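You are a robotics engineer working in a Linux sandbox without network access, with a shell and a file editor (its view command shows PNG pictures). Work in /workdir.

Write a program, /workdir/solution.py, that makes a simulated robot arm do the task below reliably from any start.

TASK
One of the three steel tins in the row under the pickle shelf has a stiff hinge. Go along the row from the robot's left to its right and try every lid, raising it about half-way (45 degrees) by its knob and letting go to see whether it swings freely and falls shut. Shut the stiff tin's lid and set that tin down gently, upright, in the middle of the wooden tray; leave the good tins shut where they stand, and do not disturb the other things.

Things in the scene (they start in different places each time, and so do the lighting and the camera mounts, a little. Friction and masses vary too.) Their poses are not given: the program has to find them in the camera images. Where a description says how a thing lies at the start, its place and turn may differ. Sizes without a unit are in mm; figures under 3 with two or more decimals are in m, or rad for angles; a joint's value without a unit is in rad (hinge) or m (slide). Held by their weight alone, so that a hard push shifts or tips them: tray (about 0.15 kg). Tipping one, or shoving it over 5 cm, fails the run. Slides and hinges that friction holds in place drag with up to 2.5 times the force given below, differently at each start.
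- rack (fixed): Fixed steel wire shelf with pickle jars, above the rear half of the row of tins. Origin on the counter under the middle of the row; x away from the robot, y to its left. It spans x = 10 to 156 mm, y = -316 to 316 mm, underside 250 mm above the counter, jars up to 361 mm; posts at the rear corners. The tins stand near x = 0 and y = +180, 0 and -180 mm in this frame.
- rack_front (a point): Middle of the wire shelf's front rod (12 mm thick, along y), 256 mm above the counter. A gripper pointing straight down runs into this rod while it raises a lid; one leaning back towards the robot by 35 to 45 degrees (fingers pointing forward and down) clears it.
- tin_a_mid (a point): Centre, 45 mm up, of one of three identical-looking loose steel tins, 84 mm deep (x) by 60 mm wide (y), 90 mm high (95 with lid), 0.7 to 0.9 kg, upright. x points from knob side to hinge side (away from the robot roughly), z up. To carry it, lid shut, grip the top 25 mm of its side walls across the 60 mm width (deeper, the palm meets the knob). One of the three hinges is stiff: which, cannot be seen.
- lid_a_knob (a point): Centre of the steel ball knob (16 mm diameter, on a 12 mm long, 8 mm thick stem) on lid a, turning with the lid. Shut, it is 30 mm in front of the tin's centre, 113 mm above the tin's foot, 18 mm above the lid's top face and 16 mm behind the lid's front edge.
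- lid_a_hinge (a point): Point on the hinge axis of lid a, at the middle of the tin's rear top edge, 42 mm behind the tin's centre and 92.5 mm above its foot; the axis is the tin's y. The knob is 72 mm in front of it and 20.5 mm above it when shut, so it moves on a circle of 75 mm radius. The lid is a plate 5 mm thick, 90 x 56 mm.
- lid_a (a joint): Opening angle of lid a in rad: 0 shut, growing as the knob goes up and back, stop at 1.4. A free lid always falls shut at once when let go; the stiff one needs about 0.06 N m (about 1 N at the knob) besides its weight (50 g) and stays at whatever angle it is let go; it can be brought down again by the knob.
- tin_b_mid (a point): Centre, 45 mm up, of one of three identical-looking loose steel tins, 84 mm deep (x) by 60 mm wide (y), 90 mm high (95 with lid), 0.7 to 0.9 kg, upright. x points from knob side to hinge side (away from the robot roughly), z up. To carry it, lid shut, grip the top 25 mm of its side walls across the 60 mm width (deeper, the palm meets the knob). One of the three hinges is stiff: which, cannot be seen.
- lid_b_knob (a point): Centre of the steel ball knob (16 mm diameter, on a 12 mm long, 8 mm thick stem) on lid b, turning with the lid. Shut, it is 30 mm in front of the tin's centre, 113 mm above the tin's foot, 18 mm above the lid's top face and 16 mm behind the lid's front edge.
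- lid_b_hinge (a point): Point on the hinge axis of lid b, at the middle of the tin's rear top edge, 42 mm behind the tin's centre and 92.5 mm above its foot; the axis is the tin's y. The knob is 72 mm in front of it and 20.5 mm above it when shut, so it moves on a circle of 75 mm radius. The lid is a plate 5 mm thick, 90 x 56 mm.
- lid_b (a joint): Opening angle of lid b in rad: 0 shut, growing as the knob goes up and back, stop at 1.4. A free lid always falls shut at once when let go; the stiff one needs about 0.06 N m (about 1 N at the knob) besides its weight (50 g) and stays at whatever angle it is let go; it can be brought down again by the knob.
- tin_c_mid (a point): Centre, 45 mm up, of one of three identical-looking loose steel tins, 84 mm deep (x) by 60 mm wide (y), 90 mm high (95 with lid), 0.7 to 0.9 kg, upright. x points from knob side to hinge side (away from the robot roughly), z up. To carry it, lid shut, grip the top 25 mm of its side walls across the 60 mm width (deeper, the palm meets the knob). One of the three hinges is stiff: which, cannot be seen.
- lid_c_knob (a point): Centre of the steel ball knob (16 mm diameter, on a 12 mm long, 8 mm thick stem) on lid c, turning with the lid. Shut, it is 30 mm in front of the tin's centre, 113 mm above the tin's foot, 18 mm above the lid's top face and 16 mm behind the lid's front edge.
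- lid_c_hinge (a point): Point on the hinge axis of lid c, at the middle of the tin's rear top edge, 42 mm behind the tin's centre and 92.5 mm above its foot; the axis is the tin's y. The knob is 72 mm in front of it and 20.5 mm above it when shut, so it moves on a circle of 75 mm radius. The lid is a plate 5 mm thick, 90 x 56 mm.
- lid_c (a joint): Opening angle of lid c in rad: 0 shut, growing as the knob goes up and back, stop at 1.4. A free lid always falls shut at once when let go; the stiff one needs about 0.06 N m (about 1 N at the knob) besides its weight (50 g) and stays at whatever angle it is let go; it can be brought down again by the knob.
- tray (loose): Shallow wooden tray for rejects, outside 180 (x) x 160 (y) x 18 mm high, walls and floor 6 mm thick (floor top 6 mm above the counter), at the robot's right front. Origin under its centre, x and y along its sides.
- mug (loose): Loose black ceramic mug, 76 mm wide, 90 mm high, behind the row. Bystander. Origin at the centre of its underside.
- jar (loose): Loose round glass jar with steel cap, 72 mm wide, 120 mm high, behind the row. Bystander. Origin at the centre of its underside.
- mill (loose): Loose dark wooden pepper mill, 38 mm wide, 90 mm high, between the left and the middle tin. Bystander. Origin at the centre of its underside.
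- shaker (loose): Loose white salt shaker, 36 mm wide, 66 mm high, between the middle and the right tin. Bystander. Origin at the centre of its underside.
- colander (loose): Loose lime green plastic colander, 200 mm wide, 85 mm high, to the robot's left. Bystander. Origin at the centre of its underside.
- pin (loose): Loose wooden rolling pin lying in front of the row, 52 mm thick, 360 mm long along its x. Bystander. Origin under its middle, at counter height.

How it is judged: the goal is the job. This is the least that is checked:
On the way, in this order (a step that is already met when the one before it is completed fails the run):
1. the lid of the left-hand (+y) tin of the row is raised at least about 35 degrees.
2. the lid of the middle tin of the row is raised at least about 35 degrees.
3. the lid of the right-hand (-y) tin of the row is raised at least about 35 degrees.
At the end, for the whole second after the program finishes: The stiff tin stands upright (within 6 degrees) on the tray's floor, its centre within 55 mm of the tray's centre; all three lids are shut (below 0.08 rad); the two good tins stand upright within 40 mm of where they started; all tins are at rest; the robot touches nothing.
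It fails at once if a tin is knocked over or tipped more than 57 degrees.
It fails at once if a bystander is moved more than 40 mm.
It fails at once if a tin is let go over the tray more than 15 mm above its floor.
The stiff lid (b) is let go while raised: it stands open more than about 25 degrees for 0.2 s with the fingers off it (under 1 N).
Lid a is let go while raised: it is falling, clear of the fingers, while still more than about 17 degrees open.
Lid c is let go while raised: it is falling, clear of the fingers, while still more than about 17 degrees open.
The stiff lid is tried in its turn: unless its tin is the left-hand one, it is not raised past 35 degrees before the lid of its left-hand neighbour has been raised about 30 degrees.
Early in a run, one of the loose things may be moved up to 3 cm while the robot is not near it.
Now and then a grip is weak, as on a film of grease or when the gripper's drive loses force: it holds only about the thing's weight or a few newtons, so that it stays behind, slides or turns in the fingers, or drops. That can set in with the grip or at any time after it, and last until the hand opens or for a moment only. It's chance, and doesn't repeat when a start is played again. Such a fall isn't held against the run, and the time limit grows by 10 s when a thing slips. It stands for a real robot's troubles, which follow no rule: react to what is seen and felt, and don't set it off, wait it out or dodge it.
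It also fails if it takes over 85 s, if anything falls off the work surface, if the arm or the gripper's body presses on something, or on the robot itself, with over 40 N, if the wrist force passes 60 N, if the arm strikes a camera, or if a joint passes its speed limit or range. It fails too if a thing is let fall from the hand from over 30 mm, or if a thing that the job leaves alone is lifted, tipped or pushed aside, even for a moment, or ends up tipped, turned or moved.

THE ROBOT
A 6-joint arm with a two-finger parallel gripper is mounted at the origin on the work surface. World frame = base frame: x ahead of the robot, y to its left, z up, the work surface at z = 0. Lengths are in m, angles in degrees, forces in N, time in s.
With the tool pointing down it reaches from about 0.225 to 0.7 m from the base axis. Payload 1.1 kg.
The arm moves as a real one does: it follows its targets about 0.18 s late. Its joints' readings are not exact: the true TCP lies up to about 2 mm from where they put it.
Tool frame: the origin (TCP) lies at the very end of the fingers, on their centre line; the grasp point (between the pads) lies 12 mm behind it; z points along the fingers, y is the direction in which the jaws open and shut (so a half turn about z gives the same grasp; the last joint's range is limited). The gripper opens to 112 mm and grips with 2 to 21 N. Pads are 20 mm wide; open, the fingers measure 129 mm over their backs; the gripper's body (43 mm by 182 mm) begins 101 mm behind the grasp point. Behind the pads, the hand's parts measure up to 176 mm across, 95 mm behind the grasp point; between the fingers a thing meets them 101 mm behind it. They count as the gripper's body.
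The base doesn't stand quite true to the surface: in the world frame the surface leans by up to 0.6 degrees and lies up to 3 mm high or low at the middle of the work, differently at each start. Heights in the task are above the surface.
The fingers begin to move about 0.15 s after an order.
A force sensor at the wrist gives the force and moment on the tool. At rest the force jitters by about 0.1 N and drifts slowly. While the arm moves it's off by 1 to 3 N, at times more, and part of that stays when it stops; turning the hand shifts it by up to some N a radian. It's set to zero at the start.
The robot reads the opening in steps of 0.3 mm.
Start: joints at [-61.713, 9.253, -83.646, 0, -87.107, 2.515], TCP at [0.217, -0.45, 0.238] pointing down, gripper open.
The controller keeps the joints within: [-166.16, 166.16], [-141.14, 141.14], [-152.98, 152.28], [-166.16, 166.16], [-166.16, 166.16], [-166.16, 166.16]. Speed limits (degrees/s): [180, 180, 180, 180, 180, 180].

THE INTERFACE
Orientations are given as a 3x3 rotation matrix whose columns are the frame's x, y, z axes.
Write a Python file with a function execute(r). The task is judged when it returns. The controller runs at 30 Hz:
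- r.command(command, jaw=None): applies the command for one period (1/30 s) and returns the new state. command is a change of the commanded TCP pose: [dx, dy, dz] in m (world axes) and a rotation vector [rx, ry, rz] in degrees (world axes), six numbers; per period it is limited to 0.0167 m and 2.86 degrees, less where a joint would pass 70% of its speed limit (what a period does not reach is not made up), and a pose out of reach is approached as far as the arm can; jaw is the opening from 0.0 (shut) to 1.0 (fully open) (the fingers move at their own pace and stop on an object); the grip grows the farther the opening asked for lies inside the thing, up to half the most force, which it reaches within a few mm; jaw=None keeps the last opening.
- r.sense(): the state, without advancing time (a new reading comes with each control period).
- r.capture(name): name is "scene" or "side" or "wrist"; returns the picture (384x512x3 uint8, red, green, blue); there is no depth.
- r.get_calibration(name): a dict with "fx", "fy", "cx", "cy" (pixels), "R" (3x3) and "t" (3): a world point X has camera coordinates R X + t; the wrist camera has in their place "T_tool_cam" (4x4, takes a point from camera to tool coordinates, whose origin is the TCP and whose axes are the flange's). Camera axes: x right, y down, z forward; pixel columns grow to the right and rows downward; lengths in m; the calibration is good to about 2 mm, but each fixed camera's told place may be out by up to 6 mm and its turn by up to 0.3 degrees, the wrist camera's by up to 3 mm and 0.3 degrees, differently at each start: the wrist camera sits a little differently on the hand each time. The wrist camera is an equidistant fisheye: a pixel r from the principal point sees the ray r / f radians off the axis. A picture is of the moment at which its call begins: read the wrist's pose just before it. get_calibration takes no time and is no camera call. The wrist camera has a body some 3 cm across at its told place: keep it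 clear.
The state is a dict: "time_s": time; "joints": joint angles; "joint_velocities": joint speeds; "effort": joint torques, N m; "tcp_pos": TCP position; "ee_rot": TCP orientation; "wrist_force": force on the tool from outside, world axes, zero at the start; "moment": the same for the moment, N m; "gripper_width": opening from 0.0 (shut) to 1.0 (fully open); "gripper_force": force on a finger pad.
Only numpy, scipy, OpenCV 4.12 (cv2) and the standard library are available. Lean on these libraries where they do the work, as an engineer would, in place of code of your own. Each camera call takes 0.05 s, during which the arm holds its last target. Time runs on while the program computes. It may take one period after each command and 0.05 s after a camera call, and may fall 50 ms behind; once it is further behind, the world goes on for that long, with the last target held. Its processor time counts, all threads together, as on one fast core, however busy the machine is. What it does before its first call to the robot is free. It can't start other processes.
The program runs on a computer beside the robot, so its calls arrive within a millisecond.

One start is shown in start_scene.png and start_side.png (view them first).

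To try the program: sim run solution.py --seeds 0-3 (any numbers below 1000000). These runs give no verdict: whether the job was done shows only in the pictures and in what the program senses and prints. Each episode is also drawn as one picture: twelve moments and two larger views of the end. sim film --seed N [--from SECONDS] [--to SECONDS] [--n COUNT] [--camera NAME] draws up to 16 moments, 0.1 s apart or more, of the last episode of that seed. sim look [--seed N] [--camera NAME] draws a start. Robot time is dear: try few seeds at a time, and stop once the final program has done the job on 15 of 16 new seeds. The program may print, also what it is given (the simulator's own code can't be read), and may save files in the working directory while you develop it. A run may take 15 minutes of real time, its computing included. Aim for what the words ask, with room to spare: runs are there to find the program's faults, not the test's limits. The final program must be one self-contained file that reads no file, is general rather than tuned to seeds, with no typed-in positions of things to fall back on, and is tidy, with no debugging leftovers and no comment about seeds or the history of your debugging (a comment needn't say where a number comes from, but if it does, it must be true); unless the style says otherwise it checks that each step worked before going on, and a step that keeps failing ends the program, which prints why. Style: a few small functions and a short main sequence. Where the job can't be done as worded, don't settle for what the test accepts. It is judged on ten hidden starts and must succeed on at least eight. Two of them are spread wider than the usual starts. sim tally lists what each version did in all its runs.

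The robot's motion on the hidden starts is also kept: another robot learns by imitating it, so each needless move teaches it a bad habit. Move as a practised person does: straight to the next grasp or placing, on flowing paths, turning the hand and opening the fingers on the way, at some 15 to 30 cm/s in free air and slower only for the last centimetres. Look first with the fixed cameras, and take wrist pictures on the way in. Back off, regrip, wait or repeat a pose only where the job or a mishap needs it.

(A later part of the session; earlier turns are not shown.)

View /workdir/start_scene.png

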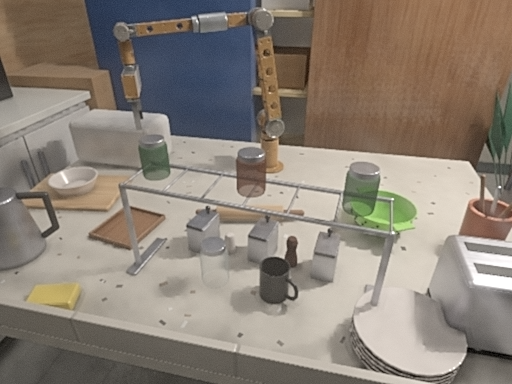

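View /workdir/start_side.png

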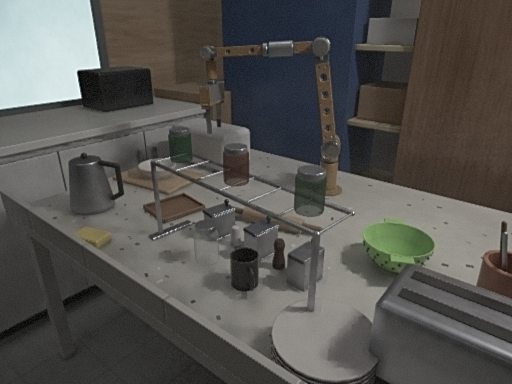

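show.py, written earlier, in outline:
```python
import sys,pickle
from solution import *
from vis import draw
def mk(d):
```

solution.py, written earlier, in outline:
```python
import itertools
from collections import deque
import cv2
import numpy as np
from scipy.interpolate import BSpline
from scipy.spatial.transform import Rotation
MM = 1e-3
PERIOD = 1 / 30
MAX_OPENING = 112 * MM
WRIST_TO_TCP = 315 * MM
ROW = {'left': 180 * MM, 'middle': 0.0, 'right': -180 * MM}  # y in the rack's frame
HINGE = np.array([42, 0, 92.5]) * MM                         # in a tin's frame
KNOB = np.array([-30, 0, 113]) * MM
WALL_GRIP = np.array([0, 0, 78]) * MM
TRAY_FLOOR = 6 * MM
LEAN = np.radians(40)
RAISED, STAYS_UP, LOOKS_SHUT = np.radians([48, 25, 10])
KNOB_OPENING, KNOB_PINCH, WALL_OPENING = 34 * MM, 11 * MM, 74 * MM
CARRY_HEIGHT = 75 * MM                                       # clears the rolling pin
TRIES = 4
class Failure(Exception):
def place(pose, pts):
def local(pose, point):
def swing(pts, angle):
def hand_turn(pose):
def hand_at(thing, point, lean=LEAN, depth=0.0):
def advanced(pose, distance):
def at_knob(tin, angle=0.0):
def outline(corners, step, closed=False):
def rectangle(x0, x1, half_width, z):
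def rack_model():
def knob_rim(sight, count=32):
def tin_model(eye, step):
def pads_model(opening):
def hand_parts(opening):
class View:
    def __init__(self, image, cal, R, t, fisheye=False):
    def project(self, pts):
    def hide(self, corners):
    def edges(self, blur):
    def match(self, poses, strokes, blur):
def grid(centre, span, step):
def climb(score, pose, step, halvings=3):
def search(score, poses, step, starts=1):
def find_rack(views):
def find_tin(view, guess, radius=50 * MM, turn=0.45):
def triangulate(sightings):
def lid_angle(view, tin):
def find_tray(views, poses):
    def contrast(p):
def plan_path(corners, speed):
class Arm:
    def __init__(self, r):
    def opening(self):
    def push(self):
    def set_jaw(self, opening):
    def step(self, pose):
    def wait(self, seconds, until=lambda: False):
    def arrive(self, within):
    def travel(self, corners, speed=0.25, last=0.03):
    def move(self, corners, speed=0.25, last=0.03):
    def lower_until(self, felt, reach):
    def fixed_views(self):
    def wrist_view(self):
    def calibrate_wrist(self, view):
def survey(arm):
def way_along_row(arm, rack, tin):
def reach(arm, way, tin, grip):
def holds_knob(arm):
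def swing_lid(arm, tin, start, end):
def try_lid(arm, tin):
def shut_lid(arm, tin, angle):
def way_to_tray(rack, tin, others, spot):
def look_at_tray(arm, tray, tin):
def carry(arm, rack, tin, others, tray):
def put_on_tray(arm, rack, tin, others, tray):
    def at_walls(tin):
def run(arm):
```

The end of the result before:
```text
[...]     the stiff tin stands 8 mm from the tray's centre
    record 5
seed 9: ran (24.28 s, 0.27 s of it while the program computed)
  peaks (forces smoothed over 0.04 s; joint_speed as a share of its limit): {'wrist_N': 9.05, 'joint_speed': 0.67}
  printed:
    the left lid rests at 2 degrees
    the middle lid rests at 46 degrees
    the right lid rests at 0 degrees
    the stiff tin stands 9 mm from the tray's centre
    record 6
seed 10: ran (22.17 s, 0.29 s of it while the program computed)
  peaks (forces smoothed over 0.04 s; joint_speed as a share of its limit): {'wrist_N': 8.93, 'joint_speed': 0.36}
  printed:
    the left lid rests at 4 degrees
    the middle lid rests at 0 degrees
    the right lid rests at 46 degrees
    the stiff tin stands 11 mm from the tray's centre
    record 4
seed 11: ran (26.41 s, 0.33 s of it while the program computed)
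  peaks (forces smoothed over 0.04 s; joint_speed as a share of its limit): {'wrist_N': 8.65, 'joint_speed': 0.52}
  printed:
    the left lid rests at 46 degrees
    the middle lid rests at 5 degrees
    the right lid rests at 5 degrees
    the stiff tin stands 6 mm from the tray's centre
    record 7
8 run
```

```bash
cd /workdir; cat > st.py <<'E'
from show import *
import solution as S,glob
oc=S.climb;sc=[]
def cl(*a,**k):
    r=oc(*a,**k);sc.append(round(float(r[1]),2));return r
S.climb=cl
for f in sorted(glob.glob('f/*.pkl')):
    ev,log,m=pickle.load(open(f,'rb'));print(f,'rack',ev[0][5]);rack=ev[0][5];o=[];L=[]
    for n,t,dt,a,k,r in ev:
        if n=='find_tin':
            sc.clear();find_tin(mk(a[0]),*a[1:],**k);o.append(tuple(sc[-2:]))
        if n=='find_tray': tray=r;print('  tray',r,local(rack,r)[:2])
        if n=='lid_angle':
            view,tin=mk(a[0]),a[1]
            angles=np.radians(np.arange(-12,70,.75));circle=np.array([swing(KNOB,x) for x in angles])
            c=place(tin,circle[:,None]+np.outer(np.arange(-5,6)*MM,[0,1,0]))
            s=view.match(np.c_[c,np.zeros(len(c))],knob_rim(view.eye-c.mean(0)),0).reshape(len(angles),-1).max(1)
            L.append((round(np.degrees(r)),round(float(s.max()),2),round(float(s[abs(angles-r)>.25].max()),2),round(tin[2]*1e3,1)))
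    print('  tin scores',o);print('  lids',L)
    tin=[e for e in ev if e[0]=='find_tin'][-1][5];print('  final off',(tin-tray)[:2]*1e3)
    V=np.array([l[2]['joint_velocities'] for l in log]);i=np.abs(V).max(1).argmax();print('  vmax',log[i][2]['time_s'],V[i].round(),log[i][2]['joints'].round())
    Q=np.array([l[2]['joints'] for l in log]);print('  Q',Q.min(0).round(),Q.max(0).round())
    print('  open-finger contact',max(l[2]['gripper_force'] for l in log if 24<l[2]['gripper_width']*112<50 or l[2]['gripper_width']*112>64))
E
python3 st.py
```

```bash
cd /workdir; ls pics; sim tally; sim film --seed 7 --from 15.5 --to 24.5 --n 16 --camera side
```

```text
f/0.pkl rack [ 0.6035  0.07    0.     -0.085 ]
  tray [ 0.4608 -0.2785  0.      0.07  ] [-0.1126 -0.3594]
  tray [ 0.4828 -0.2802  0.      0.05  ] [-0.0906 -0.3592]
  tin scores [(0.52, 0.52), (0.46, 0.55), (0.48, 0.44), (0.39, 0.5), (0.5, 0.49), (0.42, 0.58), (0.54, 0.64)]
  lids [(0, 0.74, 0.16, np.float64(1.7)), (4, 0.66, 0.21, np.float64(2.7)), (47, 0.63, 0.22, np.float64(2.2)), (4, 0.55, 0.17, np.float64(2.2))]
  final off [ 9.2624 -2.8604]
  vmax 11.0083 [-37.  -8.  -7.  56.  -0. -81.] [  -4.   -9. -122.   -0.  -27.    0.]
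  Q [ -62.  -15. -122.  -49.  -87.  -75.] [ 40.  18. -84.  49. -15.  82.]
  open-finger contact 0.0
f/1.pkl rack [ 0.5818  0.058   0.     -0.015 ]
  tray [ 0.446  -0.3255  0.      0.3442] [-0.1301 -0.3855]
  tray [ 0.4798 -0.3168  0.      1.9   ] [-0.0965 -0.3762]
  tin scores [(0.54, 0.54), (0.51, 0.67), (0.52, 0.6), (0.47, 0.64), (0.53, 0.59), (0.49, 0.65), (0.58, 0.72)]
  lids [(5, 0.72, 0.24, np.float64(3.9)), (2, 0.8, 0.21, np.float64(1.9)), (47, 0.68, 0.22, np.float64(0.6)), (4, 0.63, 0.19, np.float64(0.6))]
  final off [ 7.7542 -4.7397]
  vmax 10.6333 [ -42.  -15.   -8.   73.   -6. -112.] [   1.   -8. -121.   -2.  -28.    3.]
  Q [ -62.  -18. -126.  -45.  -87.  -87.] [ 37.  13. -84.  51. -20.  65.]
  open-finger contact 0.0
f/2.pkl rack [ 0.5797  0.098   0.     -0.04  ]
  tray [ 0.426  -0.2407  0.     -0.065 ] [-0.14   -0.3446]
  tray [ 0.4153 -0.2522  0.     -0.07  ] [-0.1503 -0.3565]
  tin scores [(0.55, 0.57), (0.5, 0.65), (0.44, 0.45), (0.47, 0.6), (0.45, 0.57), (0.48, 0.63), (0.53, 0.61), (0.52, 0.65), (0.52, 0.67)]
  lids [(2, 0.74, 0.19, np.float64(3.9)), (47, 0.59, 0.3, np.float64(3.3)), (2, 0.44, 0.21, np.float64(3.3)), (2, 0.75, 0.22, np.float64(1.2))]
  final off [ 7.3511 -2.3981]
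  vmax 12.9917 [ -51.    0.    3.   84.   -3. -123.] [   2.  -15. -127.   -2.  -28.    4.]
  Q [ -62.  -21. -137.  -61.  -87.  -84.] [ 43.  14. -84.  57. -18.  78.]
  open-finger contact 0.0
f/3.pkl rack [ 0.5977  0.092   0.     -0.03  ]
  tray [ 0.4165 -0.258   0.      0.2992] [-0.1706 -0.3553]
  tray [ 0.404  -0.2268  0.      1.88  ] [-0.184  -0.3244]
  tin scores [(0.6, 0.59), (0.43, 0.67), (0.44, 0.61), (0.44, 0.61), (0.49, 0.56), (0.37, 0.36), (0.59, 0.63), (0.51, 0.68), (0.55, 0.62)]
  lids [(46, 0.58, 0.2, np.float64(0.1)), (2, 0.5, 0.2, np.float64(0.1)), (3, 0.68, 0.22, np.float64(-0.5)), (1, 0.67, 0.16, np.float64(-4.0))]
  final off [ 7.5274 -5.3352]
  vmax 13.1167 [ -45.   -9.   -3.   84.   -4. -123.] [   0.   -9. -122.   -1.  -27.    2.]
  Q [ -62.  -22. -134.  -54.  -87.  -75.] [ 45.  21. -84.  51. -21.  85.]
  open-finger contact 2.2292462782343136
f/4.pkl rack [ 0.6093  0.05    0.     -0.065 ]
  tray [ 0.3845 -0.2692  0.     -0.19  ] [-0.2036 -0.3332]
  tray [ 0.394  -0.3045  0.     -0.195 ] [-0.1919 -0.3677]
  tin scores [(0.52, 0.52), (0.46, 0.54), (0.47, 0.45), (0.39, 0.43), (0.5, 0.44), (0.42, 0.51), (0.56, 0.68)]
  lids [(4, 0.62, 0.18, np.float64(3.1)), (0, 0.7, 0.2, np.float64(0.3)), (46, 0.62, 0.3, np.float64(0.3)), (4, 0.53, 0.25, np.float64(0.3))]
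  final off [ 9.8334 -3.8767]
  vmax 18.15 [-27.  -5.  -2.  22. -16. -54.] [ -30.  -10. -123.   30.  -34.  -46.]
  Q [ -62.  -14. -124.  -43.  -87.  -87.] [ 33.  12. -84.  52. -16.  61.]
  open-finger contact 0.46738067485120993
f/5.pkl rack [0.5778 0.108  0.     0.05  ]
  tray [ 0.4265 -0.36    0.     -0.01  ] [-0.1745 -0.4599]
  tray [ 0.4557 -0.3477  0.      1.5608] [-0.1447 -0.4491]
  tin scores [(0.53, 0.57), (0.52, 0.64), (0.49, 0.52), (0.43, 0.55), (0.5, 0.54), (0.46, 0.67), (0.6, 0.74)]
  lids [(3, 0.72, 0.3, np.float64(1.3)), (4, 0.74, 0.27, np.float64(0.1)), (47, 0.67, 0.22, np.float64(0.0)), (4, 0.58, 0.16, np.float64(0.0))]
  final off [ 7.5494 -3.6935]
  vmax 10.9833 [-41.  -6.  -4.  51.  -4. -73.] [  -1.  -13. -125.    4.  -28.   -5.]
  Q [ -62.  -17. -128.  -49.  -87.  -87.] [ 44.  12. -84.  51. -15.  76.]
  open-finger contact 0.0
f/6.pkl rack [0.6095 0.06   0.     0.045 ]
  tray [ 0.502 -0.285  0.    -0.13 ] [-0.1229 -0.3398]
  tray [ 0.5202 -0.2803  0.     -0.125 ] [-0.1045 -0.3359]
  tin scores [(0.53, 0.59), (0.42, 0.66), (0.4, 0.53), (0.37, 0.46), (0.43, 0.51), (0.37, 0.57), (0.53, 0.61), (0.47, 0.64), (0.52, 0.64)]
  lids [(2, 0.72, 0.22, np.float64(-2.3)), (46, 0.6, 0.16, np.float64(-1.1)), (4, 0.5, 0.17, np.float64(-1.1)), (0, 0.43, 0.18, np.float64(-2.6))]
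  final off [ 8.9444 -2.4629]
  vmax 12.85 [ -49.    9.   14.   82.  -15. -121.] [  -5.  -11. -123.    9.  -29.  -13.]
  Q [ -62.  -15. -132.  -42.  -87.  -74.] [ 33.  12. -84.  50. -13.  52.]
  open-finger contact 0.7134575955569744
f/7.pkl rack [ 0.5582  0.068   0.     -0.095 ]
  tray [ 0.3283 -0.2793  0.     -0.1742] [-0.1959 -0.3675]
  tray [ 0.335  -0.2475  0.      1.4016] [-0.1922 -0.3352]
  tin scores [(0.59, 0.57), (0.4, 0.64), (0.29, 0.4), (0.37, 0.58), (0.38, 0.46), (0.31, 0.47), (0.55, 0.54), (0.39, 0.57), (0.56, 0.72)]
  lids [(46, 0.66, 0.29, np.float64(-4.8)), (2, 0.49, 0.17, np.float64(-4.8)), (5, 0.69, 0.18, np.float64(-2.2)), (5, 0.72, 0.18, np.float64(0.7))]
  final off [ 5.8151 -2.5806]
  vmax 21.4167 [-48.   0.   6.  65.  -3. -94.] [  -5.  -26. -139.   -2.  -28.    3.]
  Q [ -64.  -26. -139.  -57.  -87.  -87.] [ 46.  19. -84.  53. -18.  90.]
  open-finger contact 0.6711577986962425
```

```text
all_scene.png
all_side.png
all_wrist.png
film_10_0.png
film_10_1.png
film_12_0.png
film_12_1.png
film_16_1.png
film_16_2.png
film_16_3.png
film_16_4.png
film_24_10.png
film_24_11.png
film_24_4.png
film_24_5.png
film_24_6.png
film_24_7.png
film_24_8.png
film_24_9.png
look_1.png
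look_2.png
z.png
z2.png
version 1, probe.py: 8 runs, on seeds 0-7; peak wrist force 0 N, highest fall 0 mm, largest shift of a thing to be left alone 0 mm
version 2, probe2.py: 2 runs, on seeds 0-1; peak wrist force 1 N, highest fall 0 mm, largest shift of a thing to be left alone 0 mm
version 3, dev.py: 2 runs, on seeds 0-1; peak wrist force 13 N, highest fall 0 mm, largest shift of a thing to be left alone 4 mm
version 4, dev.py: 4 runs, on seeds 1-4; peak wrist force 27 N, highest fall 0 mm, largest shift of a thing to be left alone 41 mm
version 5, dev.py: 8 runs, on seeds 4-11; peak wrist force 10 N, highest fall 0 mm, largest shift of a thing to be left alone 7 mm
The program as it stands hasn't run.
picture: /workdir/pics/part_0_7.png
```

```bash
cd /workdir; cat > st2.py <<'E'
from show import *
import glob,sys
for f in sorted(glob.glob('f/*.pkl')):
    ev,log,m=pickle.load(open(f,'rb'));print(f)
    c=[(round(l[2]['time_s'],2),round(l[2]['gripper_width']*112),round(l[2]['gripper_force'],1)) for l in log if (24<l[2]['gripper_width']*112<50 or l[2]['gripper_width']*112>64) and l[2]['gripper_force']>.1];print('  contact',c)
    for n,t,dt,a,k,r in ev:
        if n=='lid_angle' and r<.2:
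            q=find_tin(mk(a[0]),a[1],.01,.1)
            if q is not None: print('   ',round(t,1),'shift',(local(a[1],q)[:2]*1e3).round(1),np.degrees(q[3]-a[1][3]).round(1))
        if n=='find_tray':tray=r
    e=[e for e in ev if e[0]=='find_tin'][-1];v=mk(e[3][0]);tin=e[5]
    v.hide(place(tin, np.r_[rectangle(-50, 50, 34, 0), rectangle(-50, 50, 34, 98)]))
    t=find_tray([v], grid(tray, [40 * MM, 40 * MM, 0, 0.1], [8 * MM, 8 * MM, 1, 0.1]));print('  tray change',(t-tray)[:2]*1e3,'true off',(tin-t)[:2]*1e3)
E
python3 st2.py; python3 show.py 7 3.9 8.3 2 | tail -66
```

View /workdir/pics/part_0_7.png

View /workdir/pics/z.png

```text
f/0.pkl
  contact []
    6.3 shift [-1.  -2.3] -2.9
    9.9 shift [1.9 0.3] -1.4
    15.5 shift [ 3.5 -0. ] -0.6
  tray change [-2.25 -5.5 ] true off [11.5124  2.6396]
f/1.pkl
  contact []
    6.2 shift [ 2.3 -2.4] -3.2
    9.8 shift [ 0.8 -0.6] -3.2
    15.3 shift [ 2.6 -0.4] 0.3
  tray change [ -4.5 -16. ] true off [12.2542 11.2603]
f/2.pkl
  contact []
    6.3 shift [ 0.7 -1.1] -2.6
    11.9 shift [2.1 0.4] -1.1
    15.6 shift [0.9 0.2] -3.2
  tray change [-2.  0.] true off [ 9.3511 -2.3981]
f/3.pkl
  contact [(8.33, 25, 2.2), (8.37, 29, 1.8), (8.45, 33, 0.5), (8.48, 34, 0.2)]
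    8.4 shift [1.8 1.9] -0.9
    12.1 shift [1.6 0.9] 0.0
    15.7 shift [0.5 3.6] -0.6
  tray change [ -9. -18.] true off [16.5274 12.6648]
f/4.pkl
  contact [(15.5, 33, 0.5)]
    6.2 shift [ 1.7 -2.7] -2.6
    9.8 shift [0.1 0.4] -4.0
    15.4 shift [ 3.3 -1.1] -1.7
  tray change [-4.25 10.  ] true off [ 14.0834 -13.8767]
f/5.pkl
  contact []
    6.3 shift [ 1.3 -1.6] -3.4
    9.9 shift [ 1.7 -0.5] -4.0
    15.4 shift [3.3 0.6] -0.9
  tray change [-10.75 -13.75] true off [18.2994 10.0565]
f/6.pkl
  contact [(11.9, 33, 0.3), (13.97, 28, 0.7)]
    6.2 shift [ 1.2 -3.8] -4.6
    11.8 shift [3.3 2.6] 1.4
    15.6 shift [-0.4  4.4] -5.2
  tray change [-2.25  2.75] true off [11.1944 -5.2129]
f/7.pkl
  contact [(8.23, 25, 0.7), (8.32, 33, 0.1)]
    8.2 shift [1.2 2.5] -0.6
    12.0 shift [2.3 1.5] 1.7
    15.7 shift [2.6 2.1] 3.4
  tray change [-12.   -10.25] true off [17.8151  7.6694]
find_tin 24.97 0.058 [ 0.3408 -0.2501  0.0012 -0.09  ]
3.92 [520.1 261.  132.7] [-14.9  -6.6  12.9] [  43.    1. -118.  -46.  -40.   77.] F [ 0.5  0.8 -0.5] w 34.0 0.0
3.98 [527.3 261.6 123.8] [-16.4  -4.9  15.6] [  43.    3. -118.  -47.  -40.   78.] F [0.1 0.7 0.7] w 34.0 0.0
4.05 [532.8 261.7 117.2] [-15.7  -3.3  15.2] [  42.    5. -117.  -48.  -40.   80.] F [-0.1  0.6  0.3] w 34.0 0.0
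4.12 [537.  261.7 112.3] [-14.   -2.2  13. ] [  42.    6. -116.  -49.  -39.   81.] F [-1.  -0.9 -0.6] w 34.0 0.0
4.18 [540.1 261.5 108.6] [-11.9  -1.6  10.5] [  42.    7. -116.  -50.  -39.   83.] F [-1.2  0.5 -1.4] w 34.0 0.0
4.25 [542.5 261.4 105.9] [-9.6 -1.2  8.3] [  42.    9. -115.  -50.  -39.   84.] F [-0.5  1.  -1.1] w 34.0 0.0
4.32 [544.4 261.2 103.8] [-6.9 -0.9  6.9] [  41.    9. -115.  -51.  -38.   85.] F [ 0.3 -0.5 -1.5] w 34.0 0.0
4.38 [545.2 261.1 102.8] [-3.8 -1.4  5.1] [  41.   10. -115.  -51.  -38.   85.] F [0.6 0.3 0. ] w 34.0 0.0
4.45 [545.2 261.1 102.8] [-0.7 -2.7  3.1] [  41.   10. -114.  -51.  -38.   85.] F [ 0.3 -0.5  0.2] w 34.0 0.0
4.52 [545.2 261.1 102.8] [ 0.6 -2.   1.9] [  41.   11. -114.  -52.  -38.   86.] F [-0.1  0.3 -0.1] w 34.0 0.0
4.58 [545.2 261.1 102.8] [ 1.4 -1.7  1.5] [  41.   11. -114.  -52.  -37.   86.] F [-0.1 -0.  -0. ] w 31.0 0.0
4.65 [545.2 261.1 102.8] [ 1.8 -1.4  1.3] [  41.   11. -114.  -52.  -37.   86.] F [-0.1  0.   0.1] w 23.6 0.0
4.72 [545.2 261.1 102.8] [ 1.9 -1.7  1.1] [  41.   11. -114.  -52.  -37.   86.] F [-1.8 -2.1  1.3] w 15.5 3.5
4.78 [545.5 261.1 103.5] [ 1.8 -1.5  0.4] [  41.   11. -114.  -52.  -37.   86.] F [-0.9 -0.7  0.9] w 15.0 10.5
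4.85 [546.8 260.9 107.2] [ 0.5 -1.3 -3.3] [  41.   11. -114.  -52.  -37.   86.] F [-1.3 -0.9  0.4] w 15.0 10.5
4.92 [549.  260.7 112.8] [-1.7 -1.  -8.7] [  41.   11. -114.  -51.  -38.   85.] F [-1.1 -0.5 -1.5] w 15.0 10.5
4.98 [551.6 260.3 118.1] [ -3.6  -0.7 -12.3] [  40.   11. -114.  -51.  -38.   84.] F [-1.3 -1.5 -1.4] w 15.0 10.5
5.05 [554.7 259.9 123.3] [ -4.7  -0.2 -13.3] [  40.   11. -113.  -50.  -38.   83.] F [-2.  -1.4 -1.3] w 15.0 10.5
5.12 [558.1 259.5 128.2] [ -5.3   0.2 -12.8] [  40.   11. -113.  -49.  -38.   82.] F [-2.3  0.  -0.6] w 15.0 10.5
5.18 [562.  259.  132.8] [ -5.8   0.7 -11.6] [  40.   11. -112.  -49.  -39.   81.] F [-1.5  0.3 -1. ] w 15.0 10.5
5.25 [566.1 258.5 137. ] [ -6.3   1.  -10.2] [  40.   11. -111.  -48.  -39.   80.] F [-1.2 -0.9 -0.9] w 15.0 10.5
5.32 [570.7 257.9 140.9] [-6.8  1.2 -8.9] [  39.   11. -110.  -47.  -39.   79.] F [-1.4  0.1 -1.8] w 15.0 10.5
5.38 [575.  257.3 144.1] [-6.7  1.2 -6.9] [  39.   11. -109.  -47.  -40.   78.] F [ 0.7  1.  -2.9] w 15.0 10.5
5.45 [578.5 256.9 146.3] [-5.9  0.8 -4.2] [  39.   11. -109.  -46.  -40.   77.] F [ 0.6  0.5 -2.9] w 15.0 10.5
5.52 [581.3 256.5 148. ] [-4.9  0.7 -2.7] [  38.   11. -108.  -45.  -40.   76.] F [ 0.9  0.9 -3. ] w 15.0 10.5
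5.58 [583.5 256.2 149.3] [-4.   0.7 -1.8] [  38.   11. -107.  -45.  -40.   75.] F [ 0.1  0.3 -2.7] w 15.0 10.5
5.65 [584.  256.2 149.5] [-1.9  0.6 -0.6] [  38.   11. -107.  -45.  -40.   75.] F [-0.3  0.6 -3.1] w 15.0 10.5
5.72 [584.  256.2 149.5] [-0.1  0.4  0.5] [  38.   11. -107.  -45.  -40.   74.] F [-0.8 -0.4 -2.5] w 15.0 10.5
5.78 [584.  256.2 149.5] [0.8 0.3 1. ] [  38.   11. -107.  -44.  -40.   74.] F [-0.7 -0.4 -2.3] w 15.0 10.5
5.85 [584.  256.2 149.5] [1.2 0.3 1.2] [  38.   11. -106.  -44.  -40.   74.] F [-0.9 -0.6 -1.7] w 15.0 10.5
5.92 [584.  256.2 149.5] [2.1 0.5 2.3] [  38.   11. -106.  -44.  -40.   74.] F [ 0.4  0.3 -0.3] w 18.0 0.0
5.98 [584.  256.2 149.5] [3.3 0.6 3.8] [  38.   11. -106.  -44.  -40.   74.] F [-0.1  0.1  0.2] w 25.4 0.0
6.05 [584.  256.2 149.5] [ 3.6 -0.1  3.8] [  37.   11. -106.  -44.  -40.   74.] F [-0.2 -0.2 -0.2] w 31.7 0.0
6.12 [584.  256.2 149.5] [ 3.6 -0.2  3.8] [  37.   11. -106.  -44.  -40.   74.] F [-0.2  0.   0.3] w 33.5 0.0
6.18 [584.  256.2 149.5] [ 3.5 -0.   3.5] [  37.   11. -106.  -44.  -40.   74.] F [-0.4  0.1  0. ] w 33.8 0.0
6.25 [584.  256.2 149.5] [ 3.5 -0.1  3.2] [  37.   11. -106.  -44.  -40.   74.] F [-0.1  0.  -0. ] w 34.0 0.0
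6.37 [583.3 256.3 149.2] [ 4.1 -0.4  3.2] [  37.   11. -106.  -44.  -40.   74.] F [-0.1 -0.1  0.3] w 34.0 0.0
6.43 [582.3 256.4 148.6] [ 4.4 -0.4  2.9] [  38.   11. -106.  -44.  -40.   74.] F [-0.2  0.1 -0.1] w 34.0 0.0
6.50 [582.3 256.4 148.6] [ 3.  -0.4  1.2] [  38.   11. -106.  -44.  -40.   74.] F [-0.9  0.1 -0.5] w 34.0 0.0
6.57 [582.3 256.4 148.6] [ 2.1 -0.3  0.2] [  38.   11. -107.  -44.  -40.   74.] F [-0.3 -0.   0.1] w 33.5 0.0
6.63 [582.3 256.4 148.6] [ 1.6 -0.3 -0.4] [  38.   11. -107.  -44.  -40.   74.] F [-0.2  0.4  0.1] w 27.7 0.0
6.70 [582.3 256.4 148.6] [ 1.2 -0.2 -0.7] [  38.   11. -107.  -44.  -40.   74.] F [-0.2  0.2 -0.2] w 19.6 0.0
6.77 [582.3 256.4 148.6] [ 1.   0.2 -0.8] [  38.   11. -107.  -45.  -40.   74.] F [ 0.8  0.7 -0.8] w 15.0 10.5
6.83 [580.3 256.6 147.4] [ 2.9 -0.   0.3] [  38.   11. -107.  -45.  -40.   75.] F [ 0.5  0.7 -0. ] w 15.0 10.5
6.90 [575.8 257.2 144.6] [ 6.8 -0.5  2.8] [  38.   11. -107.  -45.  -40.   75.] F [1.4 0.1 0.8] w 15.0 10.5
6.97 [570.9 257.8 141.1] [ 9.2 -0.9  4.8] [  38.   11. -107.  -45.  -40.   75.] F [ 2.2 -0.1  0.5] w 15.0 10.5
7.03 [566.4 258.4 137.2] [10.1 -1.2  6.4] [  38.   11. -108.  -45.  -40.   76.] F [1.2 0.4 0.8] w 15.0 10.5
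7.10 [562.2 259.  133. ] [10.1 -1.3  7.6] [  39.   11. -109.  -46.  -40.   77.] F [ 0.4 -0.1  1.1] w 15.0 10.5
7.17 [558.3 259.5 128.4] [ 9.7 -1.4  8.6] [  39.   11. -109.  -47.  -40.   78.] F [-0.   0.3  0.8] w 15.0 10.5
7.23 [554.8 259.9 123.6] [ 9.  -1.5  9.4] [  39.   10. -110.  -47.  -40.   79.] F [0.6 0.2 0.9] w 15.0 10.5
7.30 [551.8 260.3 118.5] [ 8.2 -1.5 10. ] [  40.   10. -111.  -48.  -39.   80.] F [-0.2 -1.2  1.1] w 15.0 10.5
7.37 [549.2 260.6 113.4] [ 7.1 -1.5 10.2] [  40.   10. -112.  -49.  -39.   81.] F [ 0.2  0.  -0.5] w 15.0 10.5
7.43 [547.6 260.8 109.4] [ 5.9 -1.4 10.1] [  40.   10. -112.  -49.  -39.   82.] F [ 0.4 -0.6  0. ] w 15.0 10.5
7.50 [546.4 261.  106.2] [ 4.9 -1.3  9.6] [  40.   10. -113.  -50.  -38.   83.] F [ 0.2 -0.3  0.7] w 15.0 10.5
7.57 [545.5 261.1 103.6] [ 3.9 -1.2  8.1] [  40.   11. -113.  -51.  -38.   84.] F [-0.2 -0.9  1. ] w 15.0 10.5
7.63 [545.2 261.1 101.8] [ 2.6 -1.1  6.4] [  41.   11. -114.  -51.  -38.   85.] F [-0.6 -0.7  1.3] w 15.0 10.5
7.70 [545.2 261.1  99.8] [ 1.6 -0.9  5.4] [  41.   11. -114.  -51.  -38.   85.] F [-1.2 -0.8  2. ] w 15.0 10.5
7.77 [545.2 261.1  97.8] [ 0.9 -0.6  4.7] [  41.   11. -114.  -52.  -37.   86.] F [-1.6 -1.6  1.9] w 15.0 10.5
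7.83 [545.2 261.1  95.8] [ 1.  -0.1  5.4] [  41.   11. -114.  -52.  -37.   86.] F [-2.4 -1.3  4.6] w 15.0 10.5
7.90 [545.2 261.1  93.8] [2.1 0.8 7.3] [  41.   11. -114.  -53.  -37.   87.] F [-3.2 -2.   6.7] w 15.0 10.5
7.97 [545.2 261.1  93.8] [2.9 1.4 7.2] [  41.   11. -114.  -53.  -37.   87.] F [-2.7 -1.3  8.4] w 15.0 10.5
8.03 [545.2 261.1  94.6] [3.5 1.9 6.5] [  41.   11. -114.  -53.  -37.   87.] F [-3.  -2.1  8. ] w 15.0 10.5
8.10 [545.2 261.1  98.1] [3.7 2.  2.9] [  41.   11. -114.  -53.  -37.   87.] F [-2.3 -1.8  7.9] w 15.0 10.5
8.17 [545.2 261.1 101.5] [ 1.8  2.1 -3.3] [  41.   12. -114.  -53.  -37.   86.] F [ 0.8  0.1 -1. ] w 18.0 0.0
8.23 [545.2 261.1 104.1] [ 0.7  3.8 -6.3] [  41.   11. -114.  -52.  -36.   86.] F [0.6 0.7 0.8] w 25.4 0.7
```

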